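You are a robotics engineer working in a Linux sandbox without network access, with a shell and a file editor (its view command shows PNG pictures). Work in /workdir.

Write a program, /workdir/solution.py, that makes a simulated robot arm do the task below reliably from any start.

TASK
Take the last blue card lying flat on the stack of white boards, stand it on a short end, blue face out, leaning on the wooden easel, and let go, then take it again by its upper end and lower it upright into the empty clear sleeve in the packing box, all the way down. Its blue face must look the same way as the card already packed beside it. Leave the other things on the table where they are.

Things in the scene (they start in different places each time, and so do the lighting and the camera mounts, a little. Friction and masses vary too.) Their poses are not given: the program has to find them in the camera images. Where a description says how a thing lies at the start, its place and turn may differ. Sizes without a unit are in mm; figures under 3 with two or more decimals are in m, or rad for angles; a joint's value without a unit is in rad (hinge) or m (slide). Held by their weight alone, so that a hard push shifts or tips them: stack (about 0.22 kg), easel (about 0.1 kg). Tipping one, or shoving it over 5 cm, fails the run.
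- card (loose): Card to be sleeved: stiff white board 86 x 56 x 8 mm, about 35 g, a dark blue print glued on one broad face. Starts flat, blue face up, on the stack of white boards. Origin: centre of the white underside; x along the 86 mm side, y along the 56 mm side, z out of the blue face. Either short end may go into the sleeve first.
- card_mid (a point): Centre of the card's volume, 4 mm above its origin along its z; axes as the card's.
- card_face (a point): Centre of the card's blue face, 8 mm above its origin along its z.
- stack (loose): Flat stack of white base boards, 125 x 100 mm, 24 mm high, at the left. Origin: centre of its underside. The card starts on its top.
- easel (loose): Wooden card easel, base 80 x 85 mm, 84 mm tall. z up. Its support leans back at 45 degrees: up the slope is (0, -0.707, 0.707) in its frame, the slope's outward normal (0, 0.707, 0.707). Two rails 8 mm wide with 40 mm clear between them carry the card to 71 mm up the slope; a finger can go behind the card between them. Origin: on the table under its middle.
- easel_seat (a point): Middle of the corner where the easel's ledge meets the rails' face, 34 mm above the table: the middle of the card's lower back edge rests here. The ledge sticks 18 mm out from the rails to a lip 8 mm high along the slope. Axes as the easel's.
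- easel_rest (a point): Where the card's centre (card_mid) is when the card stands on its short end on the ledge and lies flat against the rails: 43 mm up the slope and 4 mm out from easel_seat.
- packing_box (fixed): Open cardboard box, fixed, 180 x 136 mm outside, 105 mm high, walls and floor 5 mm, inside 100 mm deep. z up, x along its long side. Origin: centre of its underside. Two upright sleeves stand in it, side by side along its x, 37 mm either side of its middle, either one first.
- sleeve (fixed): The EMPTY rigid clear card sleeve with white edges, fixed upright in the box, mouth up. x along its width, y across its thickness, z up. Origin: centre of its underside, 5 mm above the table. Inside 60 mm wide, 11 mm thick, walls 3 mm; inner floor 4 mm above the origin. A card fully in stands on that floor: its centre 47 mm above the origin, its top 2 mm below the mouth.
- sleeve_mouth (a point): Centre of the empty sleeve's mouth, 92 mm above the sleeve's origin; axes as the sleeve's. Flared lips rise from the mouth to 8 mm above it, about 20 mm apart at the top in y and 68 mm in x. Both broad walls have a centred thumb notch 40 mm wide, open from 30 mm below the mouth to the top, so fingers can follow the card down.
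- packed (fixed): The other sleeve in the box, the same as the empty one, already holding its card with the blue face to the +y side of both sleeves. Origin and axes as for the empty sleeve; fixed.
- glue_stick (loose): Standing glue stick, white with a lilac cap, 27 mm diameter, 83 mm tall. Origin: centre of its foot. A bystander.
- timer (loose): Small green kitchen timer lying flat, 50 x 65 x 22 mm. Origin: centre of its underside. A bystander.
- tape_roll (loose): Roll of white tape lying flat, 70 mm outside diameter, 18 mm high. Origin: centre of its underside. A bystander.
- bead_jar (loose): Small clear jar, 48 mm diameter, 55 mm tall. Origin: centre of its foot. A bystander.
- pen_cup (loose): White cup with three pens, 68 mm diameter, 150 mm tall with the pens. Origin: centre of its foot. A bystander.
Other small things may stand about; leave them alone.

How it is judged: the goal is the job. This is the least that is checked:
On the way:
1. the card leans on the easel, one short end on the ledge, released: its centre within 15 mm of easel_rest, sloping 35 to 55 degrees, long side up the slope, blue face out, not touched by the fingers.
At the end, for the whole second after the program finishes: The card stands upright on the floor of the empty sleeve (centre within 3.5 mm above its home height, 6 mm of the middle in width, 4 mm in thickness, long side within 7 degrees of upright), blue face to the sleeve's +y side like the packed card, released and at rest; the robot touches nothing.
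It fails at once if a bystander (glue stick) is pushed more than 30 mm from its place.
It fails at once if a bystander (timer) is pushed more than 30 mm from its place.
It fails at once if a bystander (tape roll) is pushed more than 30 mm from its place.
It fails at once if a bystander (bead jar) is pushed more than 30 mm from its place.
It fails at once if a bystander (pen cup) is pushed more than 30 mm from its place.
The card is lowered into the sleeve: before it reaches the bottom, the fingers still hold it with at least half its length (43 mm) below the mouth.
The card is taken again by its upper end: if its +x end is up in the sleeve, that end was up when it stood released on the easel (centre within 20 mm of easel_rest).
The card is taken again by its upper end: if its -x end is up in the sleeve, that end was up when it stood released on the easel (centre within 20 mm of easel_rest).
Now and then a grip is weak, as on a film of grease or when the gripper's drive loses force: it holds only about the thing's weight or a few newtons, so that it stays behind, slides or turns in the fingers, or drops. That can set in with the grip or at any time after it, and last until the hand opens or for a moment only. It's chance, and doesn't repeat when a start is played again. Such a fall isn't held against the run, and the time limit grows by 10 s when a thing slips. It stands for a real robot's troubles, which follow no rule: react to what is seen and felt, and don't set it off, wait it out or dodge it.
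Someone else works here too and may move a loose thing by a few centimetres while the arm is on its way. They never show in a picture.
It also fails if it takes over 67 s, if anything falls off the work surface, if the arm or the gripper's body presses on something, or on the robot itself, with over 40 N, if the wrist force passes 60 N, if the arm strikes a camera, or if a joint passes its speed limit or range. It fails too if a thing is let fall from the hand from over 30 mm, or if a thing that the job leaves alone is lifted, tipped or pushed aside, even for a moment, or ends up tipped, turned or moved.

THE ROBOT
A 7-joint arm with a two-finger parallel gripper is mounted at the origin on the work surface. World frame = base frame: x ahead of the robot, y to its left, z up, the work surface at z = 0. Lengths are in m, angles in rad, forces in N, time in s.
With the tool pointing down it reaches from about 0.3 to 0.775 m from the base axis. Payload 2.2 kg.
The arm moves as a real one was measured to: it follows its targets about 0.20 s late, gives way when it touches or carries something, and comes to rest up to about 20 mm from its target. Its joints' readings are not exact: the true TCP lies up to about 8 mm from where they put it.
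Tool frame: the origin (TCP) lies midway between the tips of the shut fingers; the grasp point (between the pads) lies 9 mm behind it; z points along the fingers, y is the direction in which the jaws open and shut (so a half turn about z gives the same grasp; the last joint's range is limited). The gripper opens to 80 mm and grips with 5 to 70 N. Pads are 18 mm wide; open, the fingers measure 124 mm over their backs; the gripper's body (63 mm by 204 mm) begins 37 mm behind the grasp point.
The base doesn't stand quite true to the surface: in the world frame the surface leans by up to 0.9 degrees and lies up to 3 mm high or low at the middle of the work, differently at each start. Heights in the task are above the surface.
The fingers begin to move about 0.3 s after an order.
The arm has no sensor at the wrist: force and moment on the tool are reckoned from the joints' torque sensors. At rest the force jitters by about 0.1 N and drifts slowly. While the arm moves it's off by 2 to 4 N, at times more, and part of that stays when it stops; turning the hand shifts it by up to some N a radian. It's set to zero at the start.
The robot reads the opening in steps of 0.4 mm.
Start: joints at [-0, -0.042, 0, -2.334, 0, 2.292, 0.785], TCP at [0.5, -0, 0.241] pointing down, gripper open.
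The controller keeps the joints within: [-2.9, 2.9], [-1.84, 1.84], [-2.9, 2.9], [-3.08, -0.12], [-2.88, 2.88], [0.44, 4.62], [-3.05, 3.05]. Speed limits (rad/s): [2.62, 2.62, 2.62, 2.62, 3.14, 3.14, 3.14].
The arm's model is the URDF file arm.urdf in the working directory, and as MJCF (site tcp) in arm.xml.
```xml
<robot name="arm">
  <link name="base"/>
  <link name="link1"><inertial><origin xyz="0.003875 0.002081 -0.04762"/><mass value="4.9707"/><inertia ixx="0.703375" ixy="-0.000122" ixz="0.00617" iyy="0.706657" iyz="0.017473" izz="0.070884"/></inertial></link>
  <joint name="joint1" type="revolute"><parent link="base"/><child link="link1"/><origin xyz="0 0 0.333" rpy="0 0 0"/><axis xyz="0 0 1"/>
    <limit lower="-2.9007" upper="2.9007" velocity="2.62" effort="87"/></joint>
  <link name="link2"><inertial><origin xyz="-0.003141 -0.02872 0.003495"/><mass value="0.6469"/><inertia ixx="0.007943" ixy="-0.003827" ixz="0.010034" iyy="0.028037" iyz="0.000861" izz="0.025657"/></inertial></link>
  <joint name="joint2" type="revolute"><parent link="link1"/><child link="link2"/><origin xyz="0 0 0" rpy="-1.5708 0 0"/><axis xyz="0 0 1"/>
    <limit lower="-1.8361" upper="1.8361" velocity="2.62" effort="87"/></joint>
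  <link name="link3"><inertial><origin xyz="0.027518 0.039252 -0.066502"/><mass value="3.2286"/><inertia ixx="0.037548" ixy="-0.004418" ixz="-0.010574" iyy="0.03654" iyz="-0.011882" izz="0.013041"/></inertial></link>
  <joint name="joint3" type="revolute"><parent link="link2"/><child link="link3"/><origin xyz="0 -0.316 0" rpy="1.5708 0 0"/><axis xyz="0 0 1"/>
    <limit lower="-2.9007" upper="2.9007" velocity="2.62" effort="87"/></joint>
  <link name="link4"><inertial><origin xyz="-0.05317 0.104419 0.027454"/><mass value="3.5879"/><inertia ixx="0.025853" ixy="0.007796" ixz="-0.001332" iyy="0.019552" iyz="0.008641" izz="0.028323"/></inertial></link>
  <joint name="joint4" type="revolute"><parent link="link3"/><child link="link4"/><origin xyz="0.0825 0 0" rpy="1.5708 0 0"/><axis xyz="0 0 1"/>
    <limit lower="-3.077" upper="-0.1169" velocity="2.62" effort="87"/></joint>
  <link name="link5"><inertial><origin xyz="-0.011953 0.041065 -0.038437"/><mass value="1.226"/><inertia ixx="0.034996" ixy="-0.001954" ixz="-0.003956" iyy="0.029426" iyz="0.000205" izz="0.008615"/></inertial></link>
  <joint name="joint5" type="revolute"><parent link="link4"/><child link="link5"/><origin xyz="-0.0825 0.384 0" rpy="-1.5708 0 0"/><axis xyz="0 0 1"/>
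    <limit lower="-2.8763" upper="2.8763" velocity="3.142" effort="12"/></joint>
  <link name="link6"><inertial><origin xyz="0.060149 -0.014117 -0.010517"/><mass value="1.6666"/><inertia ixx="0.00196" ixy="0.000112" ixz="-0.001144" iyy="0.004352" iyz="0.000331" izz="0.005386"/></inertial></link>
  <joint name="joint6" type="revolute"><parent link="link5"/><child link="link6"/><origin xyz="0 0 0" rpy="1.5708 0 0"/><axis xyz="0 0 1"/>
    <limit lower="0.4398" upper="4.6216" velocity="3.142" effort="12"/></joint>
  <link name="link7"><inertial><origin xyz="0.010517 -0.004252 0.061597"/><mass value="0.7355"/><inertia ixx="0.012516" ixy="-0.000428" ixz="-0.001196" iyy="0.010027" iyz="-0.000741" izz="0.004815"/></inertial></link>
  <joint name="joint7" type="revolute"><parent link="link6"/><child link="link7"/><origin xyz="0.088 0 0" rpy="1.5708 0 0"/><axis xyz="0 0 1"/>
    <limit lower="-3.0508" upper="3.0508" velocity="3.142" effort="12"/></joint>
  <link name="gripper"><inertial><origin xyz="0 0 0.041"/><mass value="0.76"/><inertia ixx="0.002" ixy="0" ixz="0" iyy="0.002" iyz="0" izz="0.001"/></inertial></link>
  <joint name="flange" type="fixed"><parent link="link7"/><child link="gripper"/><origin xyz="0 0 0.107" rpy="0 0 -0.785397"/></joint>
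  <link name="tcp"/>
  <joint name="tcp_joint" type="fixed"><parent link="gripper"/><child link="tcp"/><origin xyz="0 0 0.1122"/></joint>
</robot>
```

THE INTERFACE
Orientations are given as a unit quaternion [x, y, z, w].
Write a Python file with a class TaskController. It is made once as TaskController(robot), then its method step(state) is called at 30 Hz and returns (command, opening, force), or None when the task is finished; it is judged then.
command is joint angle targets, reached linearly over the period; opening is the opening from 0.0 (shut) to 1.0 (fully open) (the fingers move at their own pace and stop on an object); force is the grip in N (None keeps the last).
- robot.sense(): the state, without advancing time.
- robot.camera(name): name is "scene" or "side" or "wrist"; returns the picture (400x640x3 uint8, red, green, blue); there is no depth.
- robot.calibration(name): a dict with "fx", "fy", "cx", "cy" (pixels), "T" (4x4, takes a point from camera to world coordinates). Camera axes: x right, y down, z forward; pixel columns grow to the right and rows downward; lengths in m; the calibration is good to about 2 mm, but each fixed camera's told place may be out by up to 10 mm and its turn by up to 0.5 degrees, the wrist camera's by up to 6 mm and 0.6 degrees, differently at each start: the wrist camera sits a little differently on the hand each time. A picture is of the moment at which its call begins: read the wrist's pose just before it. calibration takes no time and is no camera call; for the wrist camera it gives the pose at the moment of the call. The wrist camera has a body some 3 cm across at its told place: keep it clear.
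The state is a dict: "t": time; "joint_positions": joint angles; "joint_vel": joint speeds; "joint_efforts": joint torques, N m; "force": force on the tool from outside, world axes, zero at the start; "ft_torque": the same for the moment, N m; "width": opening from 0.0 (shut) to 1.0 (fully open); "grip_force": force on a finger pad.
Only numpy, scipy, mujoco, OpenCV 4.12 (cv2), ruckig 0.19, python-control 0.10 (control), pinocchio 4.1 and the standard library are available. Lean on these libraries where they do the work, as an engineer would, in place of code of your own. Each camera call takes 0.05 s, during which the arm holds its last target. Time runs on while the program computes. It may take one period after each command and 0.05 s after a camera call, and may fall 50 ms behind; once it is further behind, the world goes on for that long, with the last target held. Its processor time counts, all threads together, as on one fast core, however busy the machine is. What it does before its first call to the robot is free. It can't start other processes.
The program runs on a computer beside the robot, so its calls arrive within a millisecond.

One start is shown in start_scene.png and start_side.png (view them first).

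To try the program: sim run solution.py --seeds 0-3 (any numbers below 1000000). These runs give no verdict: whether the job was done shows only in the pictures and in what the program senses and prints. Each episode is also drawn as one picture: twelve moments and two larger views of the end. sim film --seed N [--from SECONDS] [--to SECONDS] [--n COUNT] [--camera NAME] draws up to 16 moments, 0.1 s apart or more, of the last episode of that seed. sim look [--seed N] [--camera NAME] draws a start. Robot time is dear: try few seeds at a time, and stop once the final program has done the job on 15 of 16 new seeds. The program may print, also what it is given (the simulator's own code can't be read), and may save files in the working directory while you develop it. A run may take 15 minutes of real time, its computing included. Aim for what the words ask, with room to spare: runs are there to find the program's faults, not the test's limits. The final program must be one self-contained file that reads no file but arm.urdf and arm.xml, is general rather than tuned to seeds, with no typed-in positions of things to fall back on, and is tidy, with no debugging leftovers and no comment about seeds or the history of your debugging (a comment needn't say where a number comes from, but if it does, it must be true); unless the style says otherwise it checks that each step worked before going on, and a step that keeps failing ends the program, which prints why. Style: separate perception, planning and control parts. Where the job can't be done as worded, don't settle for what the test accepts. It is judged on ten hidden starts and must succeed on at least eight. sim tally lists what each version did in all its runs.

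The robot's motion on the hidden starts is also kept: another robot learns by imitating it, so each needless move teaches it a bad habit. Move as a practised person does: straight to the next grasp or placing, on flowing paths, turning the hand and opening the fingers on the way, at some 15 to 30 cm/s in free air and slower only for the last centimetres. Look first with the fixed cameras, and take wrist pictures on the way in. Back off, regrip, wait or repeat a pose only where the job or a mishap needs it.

```bash
cd /workdir; ls -la; cat arm.xml; sim --help; nproc
```

View /workdir/start_scene.png

View /workdir/start_side.png

```text
total 764
drwxr-xr-x  3 agent agent   4096 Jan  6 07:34 .
drwxr-xr-x 23 root  root    4096 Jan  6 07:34 ..
-rw-r--r--  1 agent agent   3568 Jan  1  1970 arm.urdf
-rw-r--r--  1 agent agent   2539 Jan  1  1970 arm.xml
drwxr-xr-x  2 agent agent   4096 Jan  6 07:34 pics
-rw-r--r--  1 agent agent 367575 Jan  1  1970 start_scene.png
-rw-r--r--  1 agent agent 390933 Jan  1  1970 start_side.png
<mujoco model="arm">
  <compiler angle="radian" eulerseq="XYZ"/>
  <worldbody>
    <body name="link1" pos="0 0 0.333" euler="0 0 0">
      <joint name="joint1" axis="0 0 1" range="-2.9007 2.9007" armature="0.159"/>
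      <inertial pos="0.003875 0.002081 -0.04762" mass="4.9707" fullinertia="0.703375 0.706657 0.070884 -0.000122 0.00617 0.017473"/>
      <body name="link2" pos="0 0 0" euler="-1.5708 0 0">
        <joint name="joint2" axis="0 0 1" range="-1.8361 1.8361" armature="0.119"/>
        <inertial pos="-0.003141 -0.02872 0.003495" mass="0.6469" fullinertia="0.007943 0.028037 0.025657 -0.003827 0.010034 0.000861"/>
        <body name="link3" pos="0 -0.316 0" euler="1.5708 0 0">
          <joint name="joint3" axis="0 0 1" range="-2.9007 2.9007" armature="0.101"/>
          <inertial pos="0.027518 0.039252 -0.066502" mass="3.2286" fullinertia="0.037548 0.03654 0.013041 -0.004418 -0.010574 -0.011882"/>
          <body name="link4" pos="0.0825 0 0" euler="1.5708 0 0">
            <joint name="joint4" axis="0 0 1" range="-3.077 -0.1169" armature="0.0946"/>
            <inertial pos="-0.05317 0.104419 0.027454" mass="3.5879" fullinertia="0.025853 0.019552 0.028323 0.007796 -0.001332 0.008641"/>
            <body name="link5" pos="-0.0825 0.384 0" euler="-1.5708 0 0">
              <joint name="joint5" axis="0 0 1" range="-2.8763 2.8763" armature="0.0529"/>
              <inertial pos="-0.011953 0.041065 -0.038437" mass="1.226" fullinertia="0.034996 0.029426 0.008615 -0.001954 -0.003956 0.000205"/>
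              <body name="link6" pos="0 0 0" euler="1.5708 0 0">
                <joint name="joint6" axis="0 0 1" range="0.4398 4.6216" armature="0.0323"/>
                <inertial pos="0.060149 -0.014117 -0.010517" mass="1.6666" fullinertia="0.00196 0.004352 0.005386 0.000112 -0.001144 0.000331"/>
                <body name="link7" pos="0.088 0 0" euler="1.5708 0 0">
                  <joint name="joint7" axis="0 0 1" range="-3.0508 3.0508" armature="0.027"/>
                  <inertial pos="0.010517 -0.004252 0.061597" mass="0.7355" fullinertia="0.012516 0.010027 0.004815 -0.000428 -0.001196 -0.000741"/>
                  <body name="gripper" pos="0 0 0.107" euler="0 0 -0.785397">
                    <inertial pos="0 0 0.041" mass="0.76" diaginertia="0.002 0.002 0.001"/>
                    <site name="tcp" pos="0 0 0.1122"/>
                  </body>
                </body>
              </body>
            </body>
          </body>
        </body>
      </body>
    </body>
  </worldbody>
</mujoco>usage: sim [-h] {run,look,film,tally} ...

positional arguments:
  {run,look,film,tally}

options:
  -h, --help            show this help message and exit
4
```

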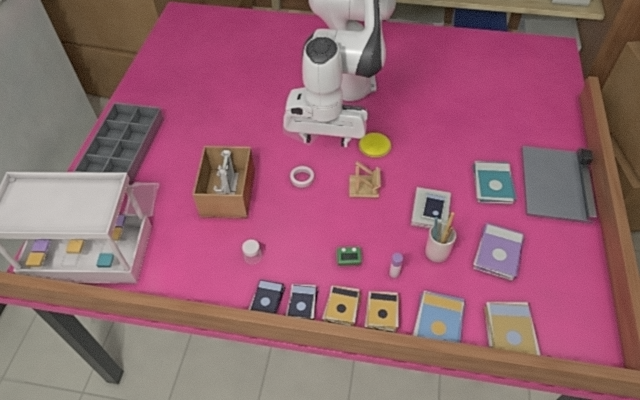

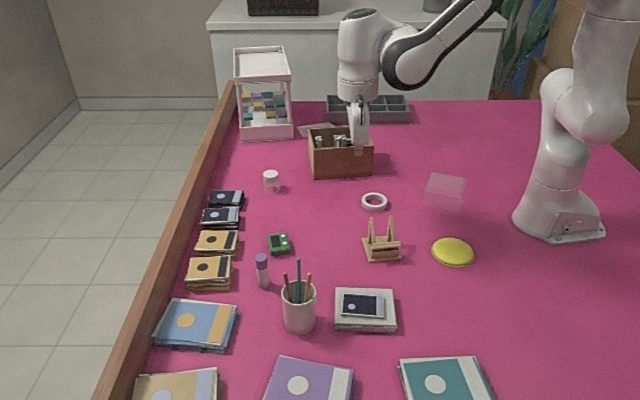

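```bash
cd /workdir; for c in run look film tally; do sim $c --help; done; ls pics; for s in 0 1 2 3; do sim look --seed $s; done; sim look --seed 0 --camera wrist; ls pics
```

```text
usage: sim run [-h] [--seeds SEEDS] [--film] program

positional arguments:
  program

options:
  -h, --help     show this help message and exit
  --seeds SEEDS
  --film
usage: sim look [-h] [--seed SEED] [--camera CAMERA]

options:
  -h, --help       show this help message and exit
  --seed SEED
  --camera CAMERA
usage: sim film [-h] [--seed SEED] [--from START] [--to STOP] [--n N]
                [--camera CAMERA]

options:
  -h, --help       show this help message and exit
  --seed SEED
  --from START
  --to STOP
  --n N
  --camera CAMERA
usage: sim tally [-h] [program]

positional arguments:
  program

options:
  -h, --help  show this help message and exit
picture: /workdir/pics/look_1.png
picture: /workdir/pics/look_2.png
picture: /workdir/pics/look_3.png
picture: /workdir/pics/look_4.png
picture: /workdir/pics/look_5.png
look_1.png
look_2.png
look_3.png
look_4.png
look_5.png
```

View /workdir/pics/look_1.png

View /workdir/pics/look_2.png

View /workdir/pics/look_3.png

View /workdir/pics/look_5.png

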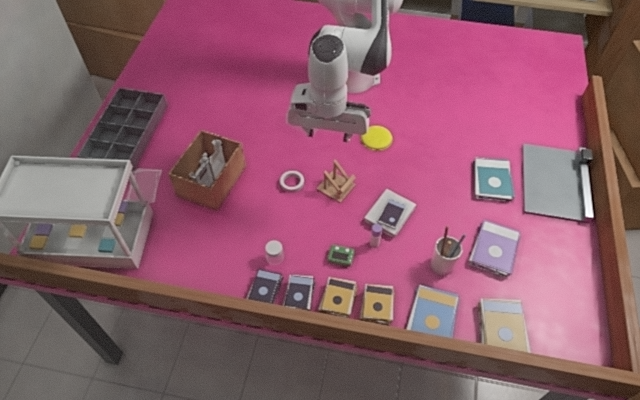

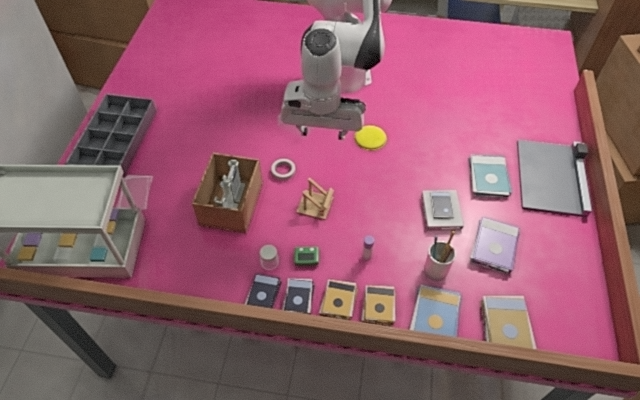

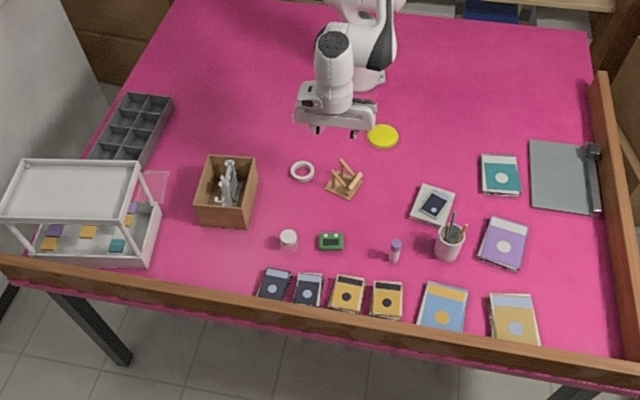

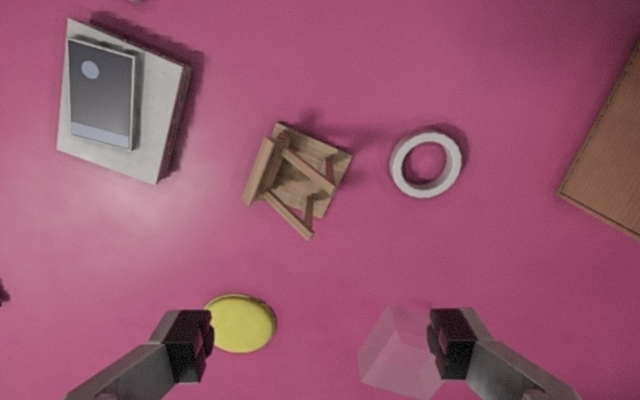

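```bash
mkdir -p /workdir/dev/d0; cd /workdir; cat > dev/grab.py <<'E'
import numpy as np, pickle, os, time
class TaskController:
    def __init__(s, robot):
        s.r=robot
    def step(s, st):
        d={'state':st}
        for n in ('scene','side','wrist'):
            d[n]=(s.r.calibration(n), s.r.camera(n))
            print(n, np.round(d[n][0]['T'],4), {k:v for k,v in d[n][0].items() if k!='T'})
        print(st)
        k=len(os.listdir('/workdir/dev/d0'))
        pickle.dump(d,open('/workdir/dev/d0/%d_%d.pkl'%(k,os.getpid()),'wb'))
        return None
E
time sim run dev/grab.py --seeds 0-1; ls dev/d0 pics
```

```text
seed 0: ran (1.45 s)
  peaks (forces smoothed over 0.04 s; joint_speed as a share of its limit): {'wrist_N': 0.04, 'joint_speed': 0.0}
  printed:
    scene [[-0.1926  0.7964 -0.5732  1.4113]
     [ 0.9811  0.1666 -0.0981  0.1537]
     [ 0.0174 -0.5813 -0.8135  1.2695]
     [ 0.      0.      0.      1.    ]] {'fx': 533.1629231140518, 'fy': 533.1629231140518, 'cx': 321.3193912658383, 'cy': 201.4607064954725}
    side [[-0.999  -0.0398  0.0225  0.5702]
     [-0.0412  0.567  -0.8227  0.9352]
     [ 0.02   -0.8228 -0.5681  0.7307]
     [ 0.      0.      0.      1.    ]] {'fx': 462.8972452952747, 'fy': 462.8972452952747, 'cx': 317.0087336648067, 'cy': 190.61890566559188}
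    wrist [[-3.000e-04 -9.212e-01 -3.892e-01  5.828e-01]
     [-1.000e+00  4.000e-04 -2.000e-04 -1.800e-03]
     [ 4.000e-04  3.892e-01 -9.212e-01  3.283e-01]
     [ 0.000e+00  0.000e+00  0.000e+00  1.000e+00]] {'fx': 310.59817354932966, 'fy': 310.59817354932966, 'cx': 320.2506457545252, 'cy': 198.6473416792858}
    {'t': 0.0, 'joint_positions': array([-1.04583706e-04, -3.68751075e-02,  1.09107092e-04, -2.33685779e+00,
           -1.22630767e-07,  2.29208378e+00,  7.85408701e-01]), 'joint_vel': array([-2.64605599e-03, -1.44378945e-03, -2.32085414e-03,  2.46761539e-06,
            1.19257677e-03,  4.38145332e-03,  5.16236829e-04]), 'joint_efforts': array([ -0.25546829, -27.78376947,  -0.25411564,  21.56343285,
             0.46624752,   2.53396372,   0.04540793]), 'force': array([0., 0., 0.]), 'ft_torque': array([-0.00274113, -0.00177306, -0.00412309]), 'grip_force': 0.0, 'width': 0.9977142857142857}
seed 1: ran (1.45 s)
  peaks (forces smoothed over 0.04 s; joint_speed as a share of its limit): {'wrist_N': 0.02, 'joint_speed': 0.0}
  printed:
    scene [[-0.1607  0.7902 -0.5914  1.4306]
     [ 0.987   0.1343 -0.0888  0.145 ]
     [ 0.0093 -0.5979 -0.8015  1.2129]
     [ 0.      0.      0.      1.    ]] {'fx': 533.1629231140518, 'fy': 533.1629231140518, 'cx': 321.3193912658383, 'cy': 201.4607064954725}
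    side [[-0.9999 -0.003   0.0116  0.5788]
     [-0.0113  0.5656 -0.8246  0.9557]
     [-0.0041 -0.8247 -0.5656  0.7343]
     [ 0.      0.      0.      1.    ]] {'fx': 462.8972452952747, 'fy': 462.8972452952747, 'cx': 317.0087336648067, 'cy': 190.61890566559188}
    wrist [[-3.000e-04 -9.212e-01 -3.892e-01  5.828e-01]
     [-1.000e+00  4.000e-04 -2.000e-04 -1.800e-03]
     [ 4.000e-04  3.892e-01 -9.212e-01  3.283e-01]
     [ 0.000e+00  0.000e+00  0.000e+00  1.000e+00]] {'fx': 310.59817354932966, 'fy': 310.59817354932966, 'cx': 320.2506457545252, 'cy': 198.6473416792858}
    {'t': 0.0, 'joint_positions': array([-9.87324302e-05, -3.68319037e-02,  1.01014320e-04, -2.33684411e+00,
            1.42013422e-06,  2.29210512e+00,  7.85397845e-01]), 'joint_vel': array([-2.25910815e-03,  2.40335062e-05,  2.56323748e-03,  1.95096301e-03,
            1.41940466e-03,  2.56634144e-03,  9.49378754e-04]), 'joint_efforts': array([-1.68283672e-02, -2.74849985e+01,  2.40956687e-03,  2.17323546e+01,
            4.96314148e-01,  2.56717791e+00,  4.43884020e-02]), 'force': array([0., 0., 0.]), 'ft_torque': array([ 0.00406871, -0.00930901,  0.00275417]), 'grip_force': 0.0, 'width': 0.9977142857142857}
2 run
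dev/d0:
0_1225.pkl
1_1226.pkl

pics:
look_1.png
look_2.png
look_3.png
look_4.png
look_5.png

real	0m2.040s
user	0m0.023s
sys	0m0.007s
```

```bash
mkdir -p /workdir/dev/d1; cd /workdir; cat > dev/survey.py <<'E'
import numpy as np, pickle, os, mujoco
from scipy.spatial.transform import Rotation as Rot
m=mujoco.MjModel.from_xml_path('arm.xml'); d=mujoco.MjData(m)
def fk(q):
    d.qpos[:]=q; mujoco.mj_kinematics(m,d); mujoco.mj_comPos(m,d)
    return d.site_xpos[0].copy(), d.site_xmat[0].reshape(3,3).copy()
def ik(p,R,q):
    q=q.copy()
    for i in range(100):
        pp,RR=fk(q); J=np.zeros((6,7)); mujoco.mj_jacSite(m,d,J[:3],J[3:],0)
        e=np.r_[p-pp,Rot.from_matrix(R@RR.T).as_rotvec()]
        q+=0.5*J.T@np.linalg.solve(J@J.T+1e-4*np.eye(6),e)
    return q
D=np.diag([1.,-1,-1])
def E(x,y,z): return Rot.from_euler('xyz',[x,y,z],degrees=True).as_matrix()@D
class TaskController:
    def __init__(s, robot):
        s.r=robot; s.g=s.run(); s.log=[]; s.pics=[]
    def snap(s,names):
        for n in names:
            st=s.r.sense(); s.pics.append((n,st,s.r.calibration(n),s.r.camera(n)))
    def run(s):
        q=s.st['joint_positions'].copy()
        s.snap(['scene','side','wrist'])
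        for k,(p,R,w) in enumerate([((.55,.2,.2),E(0,0,0),1),((.52,.05,.17),E(0,0,0),1),((.52,-.12,.22),E(-25,0,0),.4),((.53,-.27,.2),E(0,0,0),.1)]):
            q1=ik(np.array(p),R,q)
            for i in range(1,66):
                u=min(1,i/40); u=u**3*(10-15*u+6*u*u)
                yield q+(q1-q)*u,w,20
                if k==0 and i==24: s.snap(['wrist'])
            q=q1
            print(np.round(1000*(fk(s.st['joint_positions'])[0]-p),1), np.round(s.st['joint_positions']-q,4), s.st['force'])
            s.snap(['scene','side','wrist'] if k==0 else ['wrist'])
        k=len(os.listdir('/workdir/dev/d1'))
        pickle.dump((s.pics,s.log),open('/workdir/dev/d1/%d.pkl'%(os.getpid()),'wb'))
    def step(s, st):
        s.st=st
        c=next(s.g,None); s.log.append((st,c))
        return c
E
time sim run dev/survey.py --seeds 0-7; ls dev/d1 pics
```

```text
seed 0: ran (10.47 s)
  peaks (forces smoothed over 0.04 s; joint_speed as a share of its limit): {'wrist_N': 1.19, 'joint_speed': 0.36}
  printed:
    [-8.3 -2.3 -4.2] [ 0.002  -0.0083 -0.0045 -0.02    0.0199 -0.0055 -0.0231] [-0.54370346  0.88582223 -2.17083142]
    [ 1.1 -0.3 -8.1] [ 0.0018  0.0288  0.0001  0.022  -0.0204 -0.0201  0.0256] [-0.14828995  0.90921845 -1.05922658]
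    [ -1.5   3.6 -11.3] [-0.0007  0.0154 -0.0013 -0.0089  0.0219  0.0238 -0.0187] [-0.2433612   0.68985106 -2.95827032]
    [-5.9  0.6 -5.3] [ 0.0008 -0.0079  0.0003 -0.0283 -0.0226  0.0242  0.0244] [-1.11283895  0.12301578 -0.69076165]
seed 1: ran (10.47 s)
  peaks (forces smoothed over 0.04 s; joint_speed as a share of its limit): {'wrist_N': 1.19, 'joint_speed': 0.36}
  printed:
    [-8.3 -2.3 -4.3] [ 0.002  -0.0083 -0.0045 -0.02    0.0199 -0.0055 -0.0231] [-0.32926707  0.1315355  -0.16467597]
    [ 1.1 -0.3 -8.1] [ 0.0018  0.0288  0.0001  0.0221 -0.0204 -0.0201  0.0255] [-0.04047753  1.41222066 -1.10160025]
    [ -1.5   3.6 -11.3] [-0.0007  0.0153 -0.0012 -0.0089  0.0219  0.0237 -0.0187] [-0.5016513   3.53226451  0.44520256]
    [-5.9  0.6 -5.3] [ 0.0008 -0.0079  0.0003 -0.0283 -0.0226  0.0242  0.0244] [-0.75905513  1.08233725  0.42723619]
seed 2: ran (10.47 s)
  peaks (forces smoothed over 0.04 s; joint_speed as a share of its limit): {'wrist_N': 1.19, 'joint_speed': 0.36}; upsets: ['easel was moved 19 mm at 3.4 s']
  printed:
    [-8.3 -2.3 -4.2] [ 0.002  -0.0083 -0.0045 -0.02    0.0199 -0.0055 -0.0231] [-0.41733876 -0.61954563 -0.15299275]
    [ 1.1 -0.3 -8.1] [ 0.0018  0.0288  0.0001  0.022  -0.0204 -0.0201  0.0256] [ 2.30123288 -0.32403744  1.51956389]
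    [ -1.5   3.6 -11.3] [-0.0007  0.0154 -0.0013 -0.0089  0.0219  0.0237 -0.0187] [ 1.14655595 -0.586953   -0.75255017]
    [-5.9  0.6 -5.3] [ 0.0008 -0.0079  0.0003 -0.0283 -0.0226  0.0242  0.0244] [ 0.29816793 -0.79118865 -0.40874427]
seed 3: ran (10.47 s)
  peaks (forces smoothed over 0.04 s; joint_speed as a share of its limit): {'wrist_N': 1.2, 'joint_speed': 0.36}; upsets: ['easel was moved 25 mm at 0.8 s']
  printed:
    [-8.3 -2.3 -4.2] [ 0.002  -0.0084 -0.0045 -0.02    0.0199 -0.0056 -0.0231] [-0.38059246 -1.80011263 -2.237497  ]
    [ 1.1 -0.3 -8.1] [ 0.0018  0.0289  0.0001  0.0221 -0.0204 -0.0201  0.0255] [-0.93700739 -0.23941552 -0.4928353 ]
    [ -1.5   3.6 -11.3] [-0.0007  0.0155 -0.0013 -0.0088  0.0219  0.0237 -0.0187] [ 0.08350991  0.32436756 -0.51331289]
    [-5.9  0.6 -5.3] [ 0.0008 -0.0079  0.0003 -0.0283 -0.0226  0.0242  0.0244] [-0.49097513  0.93808472 -2.11474973]
seed 4: ran (10.47 s)
  peaks (forces smoothed over 0.04 s; joint_speed as a share of its limit): {'wrist_N': 1.2, 'joint_speed': 0.36}
  printed:
    [-8.3 -2.3 -4.3] [ 0.002  -0.0083 -0.0045 -0.02    0.0199 -0.0055 -0.0231] [-0.03280612  0.81188697  0.33809036]
    [ 1.1 -0.3 -8.1] [ 0.0018  0.0288  0.0001  0.022  -0.0204 -0.0201  0.0255] [ 2.02804466  0.35176519 -0.15781477]
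    [ -1.5   3.6 -11.3] [-0.0007  0.0154 -0.0013 -0.0089  0.0219  0.0237 -0.0187] [1.79597509 0.42160738 1.56162756]
    [-5.9  0.6 -5.3] [ 0.0008 -0.0079  0.0003 -0.0283 -0.0226  0.0242  0.0244] [ 1.48068341 -0.0296248  -0.06076245]
seed 5: ran (10.47 s)
  peaks (forces smoothed over 0.04 s; joint_speed as a share of its limit): {'wrist_N': 1.18, 'joint_speed': 0.36}
  printed:
    [-8.3 -2.3 -4.2] [ 0.002  -0.0083 -0.0045 -0.02    0.0199 -0.0055 -0.0231] [-0.19852165 -0.92166792 -0.69986674]
    [ 1.1 -0.3 -8.1] [ 0.0018  0.0288  0.0001  0.0221 -0.0204 -0.0201  0.0255] [ 1.56541099 -0.87176299  0.94801257]
    [ -1.5   3.6 -11.3] [-0.0007  0.0154 -0.0013 -0.0089  0.0219  0.0237 -0.0187] [ 0.83972418  1.62442607 -1.47293116]
    [-5.9  0.6 -5.3] [ 0.0008 -0.0079  0.0003 -0.0283 -0.0226  0.0242  0.0244] [ 0.48582403 -0.06308272  0.54912551]
seed 6: ran (10.47 s)
  peaks (forces smoothed over 0.04 s; joint_speed as a share of its limit): {'wrist_N': 1.19, 'joint_speed': 0.36}
  printed:
    [-8.3 -2.3 -4.3] [ 0.002  -0.0083 -0.0045 -0.02    0.0199 -0.0055 -0.0231] [-1.61219297 -0.18930684 -1.14544391]
    [ 1.1 -0.3 -8.1] [ 0.0018  0.0288  0.0001  0.022  -0.0204 -0.0201  0.0255] [-0.04322072 -0.70768773 -0.42901639]
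    [ -1.5   3.6 -11.3] [-0.0007  0.0154 -0.0013 -0.0089  0.0219  0.0237 -0.0187] [-0.7028837   0.23888574 -1.63554516]
    [-5.9  0.6 -5.3] [ 0.0008 -0.0079  0.0003 -0.0283 -0.0226  0.0242  0.0244] [-0.73653645  1.34951112  0.35348415]
seed 7: ran (10.47 s)
  peaks (forces smoothed over 0.04 s; joint_speed as a share of its limit): {'wrist_N': 1.18, 'joint_speed': 0.36}
  printed:
    [-8.3 -2.3 -4.2] [ 0.002  -0.0084 -0.0045 -0.02    0.0199 -0.0056 -0.0231] [-0.69491065  0.52659602 -0.95689953]
    [ 1.1 -0.3 -8.1] [ 0.0018  0.0288  0.      0.022  -0.0204 -0.0201  0.0256] [0.8718999  0.95953265 0.03682777]
    [ -1.5   3.6 -11.3] [-0.0007  0.0154 -0.0013 -0.0088  0.0219  0.0237 -0.0187] [0.21766252 1.54091026 0.62396938]
    [-5.9  0.6 -5.3] [ 0.0008 -0.0079  0.0003 -0.0283 -0.0226  0.0242  0.0244] [-0.2585758  -0.03196833 -0.10869135]
seed 0 drawn, picture: /workdir/pics/film_10_0.png
seed 1 drawn, picture: /workdir/pics/film_10_1.png
seed 2 drawn, picture: /workdir/pics/film_10_2.png
seed 3 drawn, picture: /workdir/pics/film_10_3.png
seed 4 drawn, picture: /workdir/pics/film_10_4.png
seed 5 drawn, picture: /workdir/pics/film_10_5.png
seed 6 drawn, picture: /workdir/pics/film_10_6.png
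seed 7 drawn, picture: /workdir/pics/film_10_7.png
8 run
dev/d1:
1441.pkl
1443.pkl
1444.pkl
1445.pkl
2912.pkl
2958.pkl
2961.pkl
2964.pkl

pics:
film_10_0.png
film_10_1.png
film_10_2.png
film_10_3.png
film_10_4.png
film_10_5.png
film_10_6.png
film_10_7.png
look_1.png
look_2.png
look_3.png
look_4.png
look_5.png

real	0m24.127s
user	0m0.034s
sys	0m0.007s
```

```bash
cd /workdir; cat > dev/u.py <<'E'
import pickle,glob,cv2,numpy as np
def load(d): return [pickle.load(open(f,'rb')) for f in sorted(glob.glob('/workdir/dev/%s/*.pkl'%d),key=lambda f:int(f.split('/')[-1][:-4]))]
def save(ims,cols,name='/workdir/dev/v.png',s=1):
    ims=[cv2.resize(i,None,fx=s,fy=s,interpolation=cv2.INTER_CUBIC) for i in ims]
    while len(ims)%cols: ims.append(np.zeros_like(ims[0]))
    cv2.imwrite(name,np.vstack([np.hstack(ims[i:i+cols]) for i in range(0,len(ims),cols)])[...,::-1])
E
cd dev; python -c "
from u import *
D=load('d1')
for k in (0,): save([p[3] for p in D[k][0][2:]],3,'a.png')
save([d[0][-1][3] for d in D],3,'b.png')
save([d[0][-2][3] for d in D],3,'c.png')
save([d[0][5][3][90:200,270:430] for d in D]+[d[0][4][3][120:230,150:310] for d in D],4,'d.png',3)
"
```

View /workdir/dev/a.png

View /workdir/dev/b.png

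View /workdir/dev/c.png

View /workdir/dev/d.png

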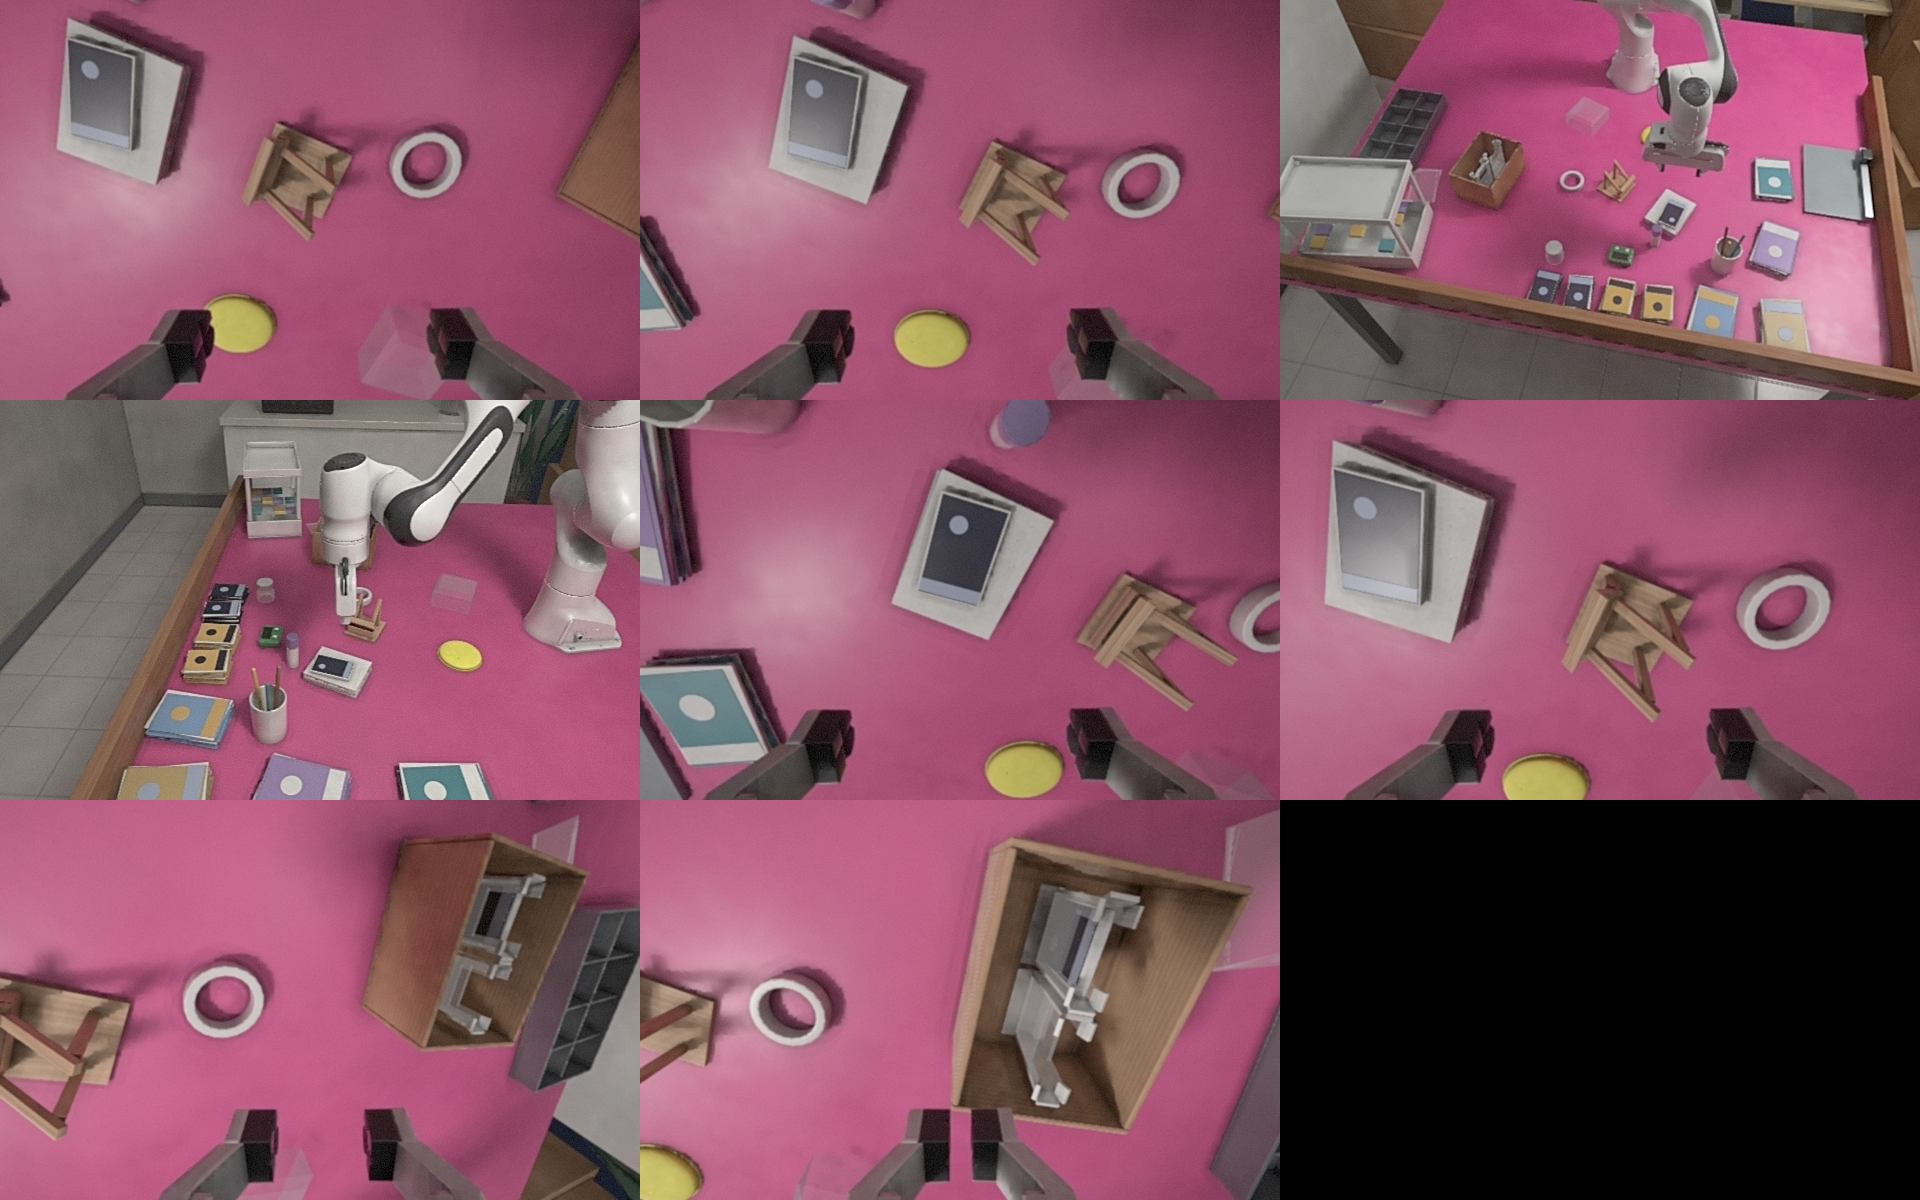

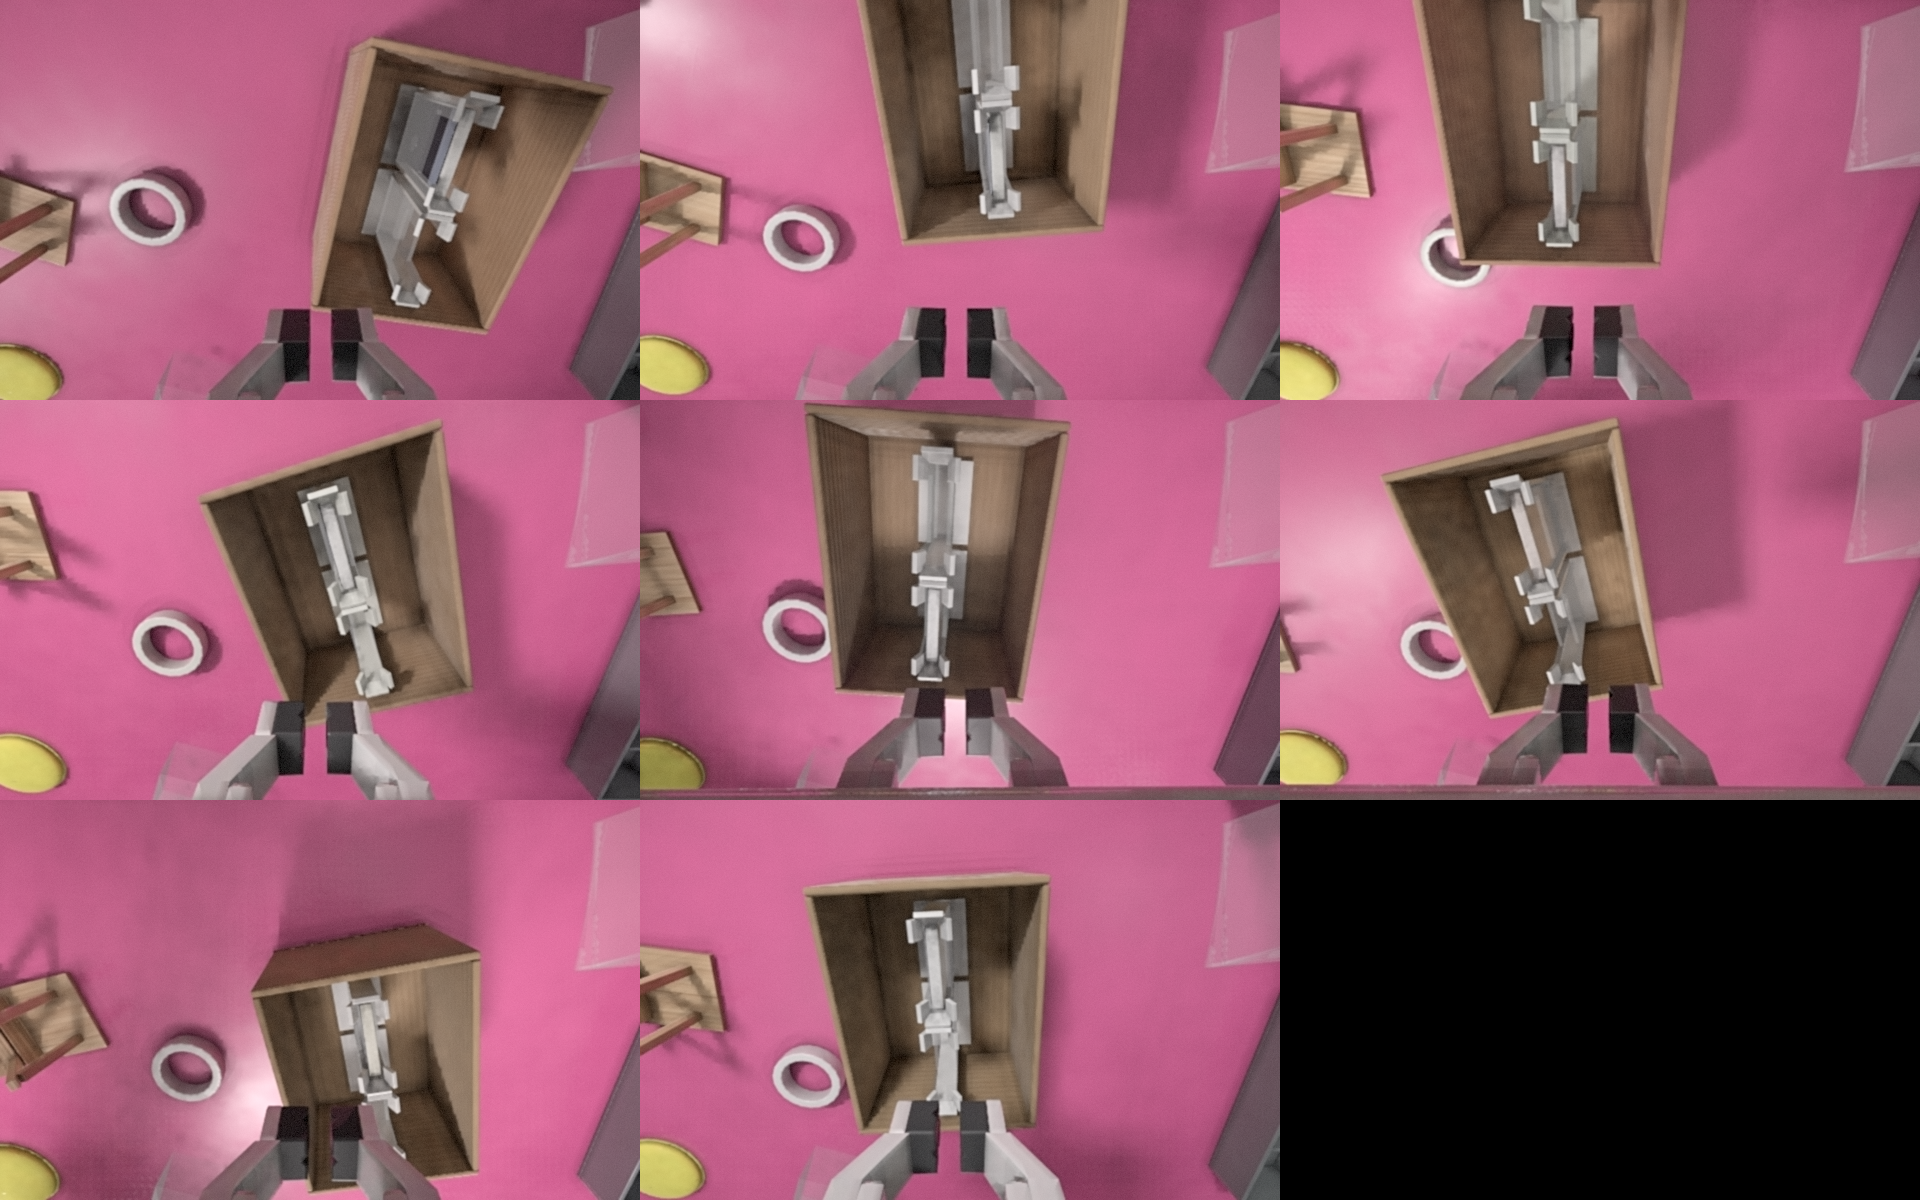

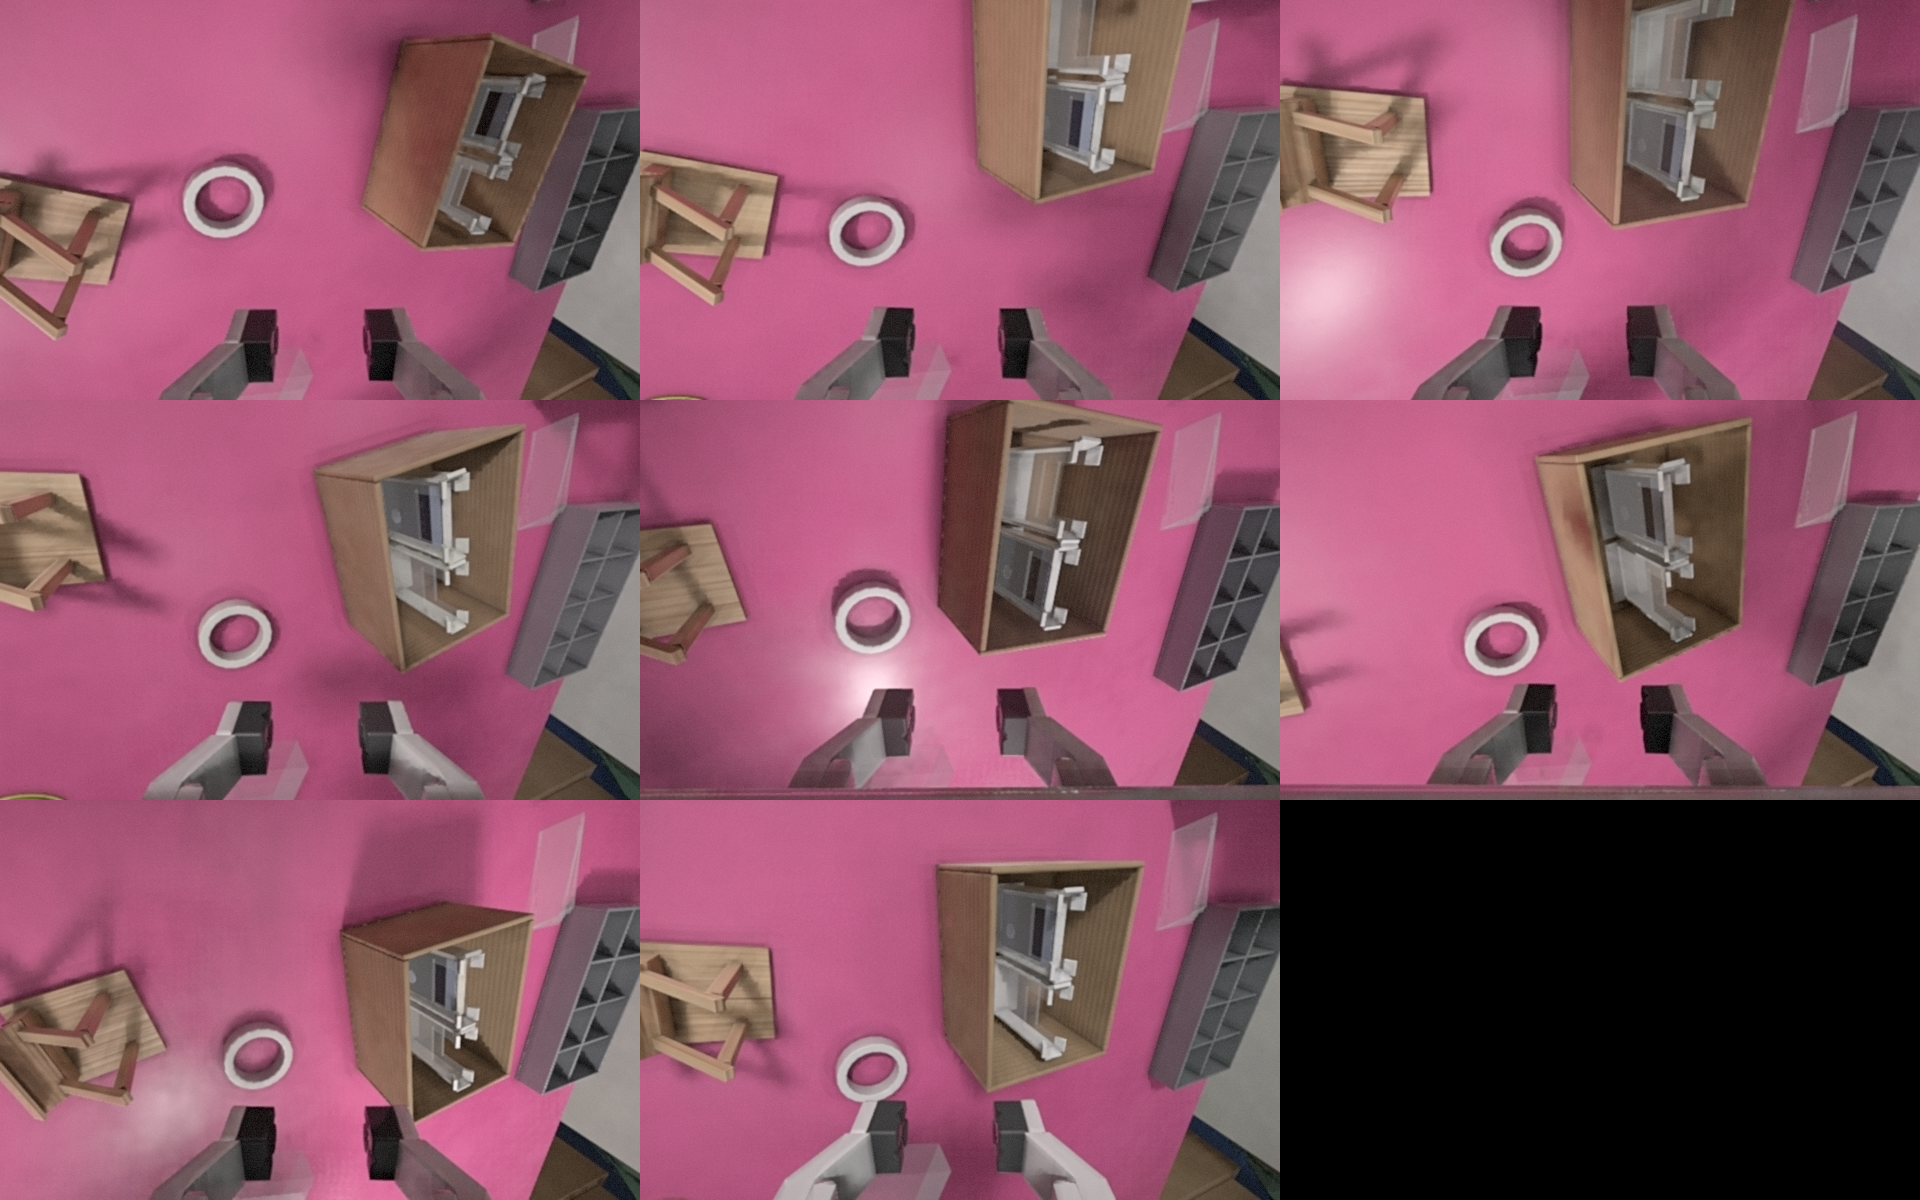

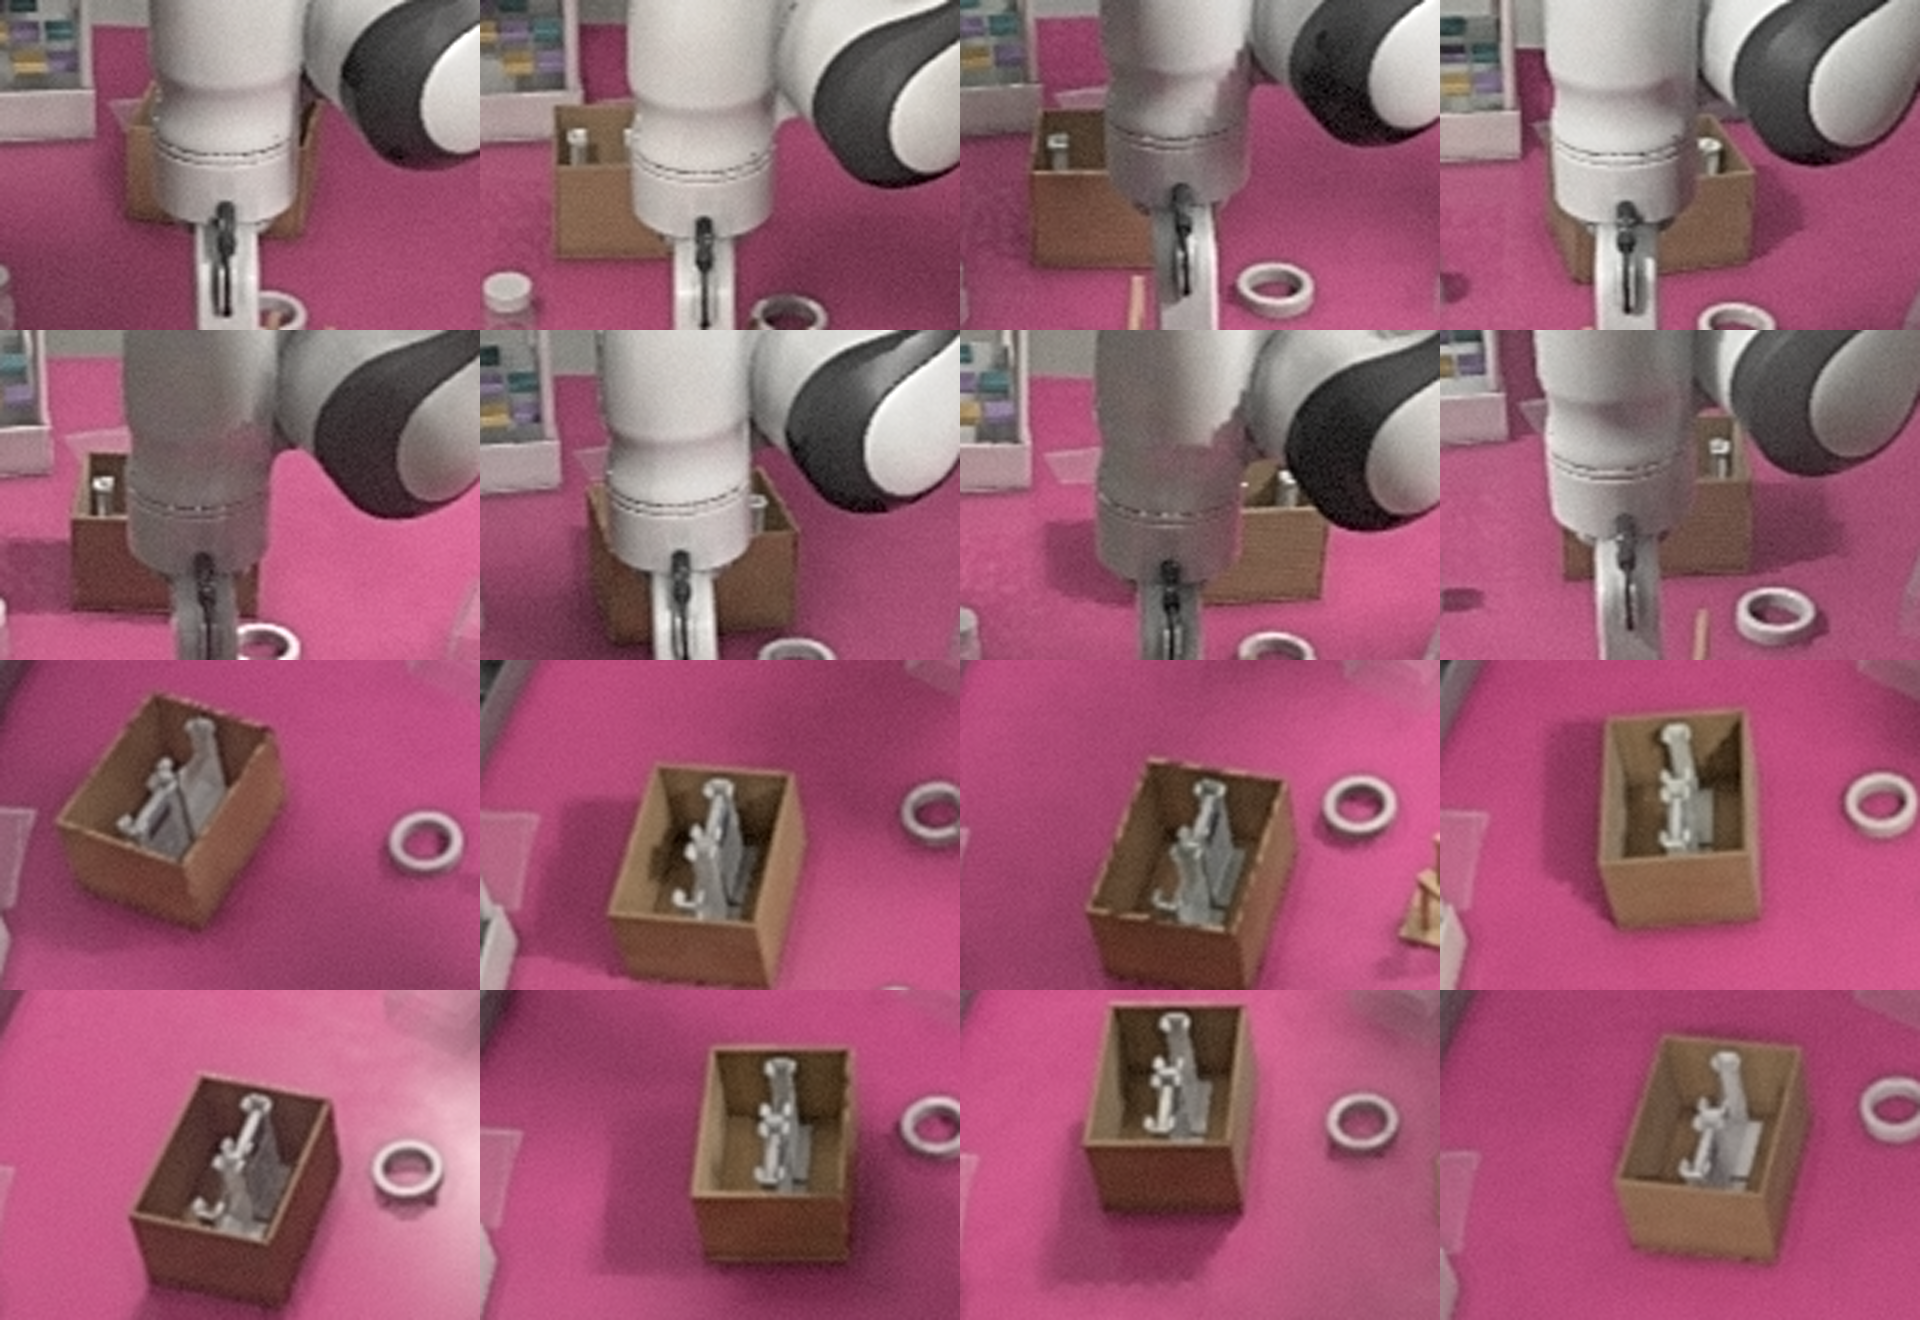

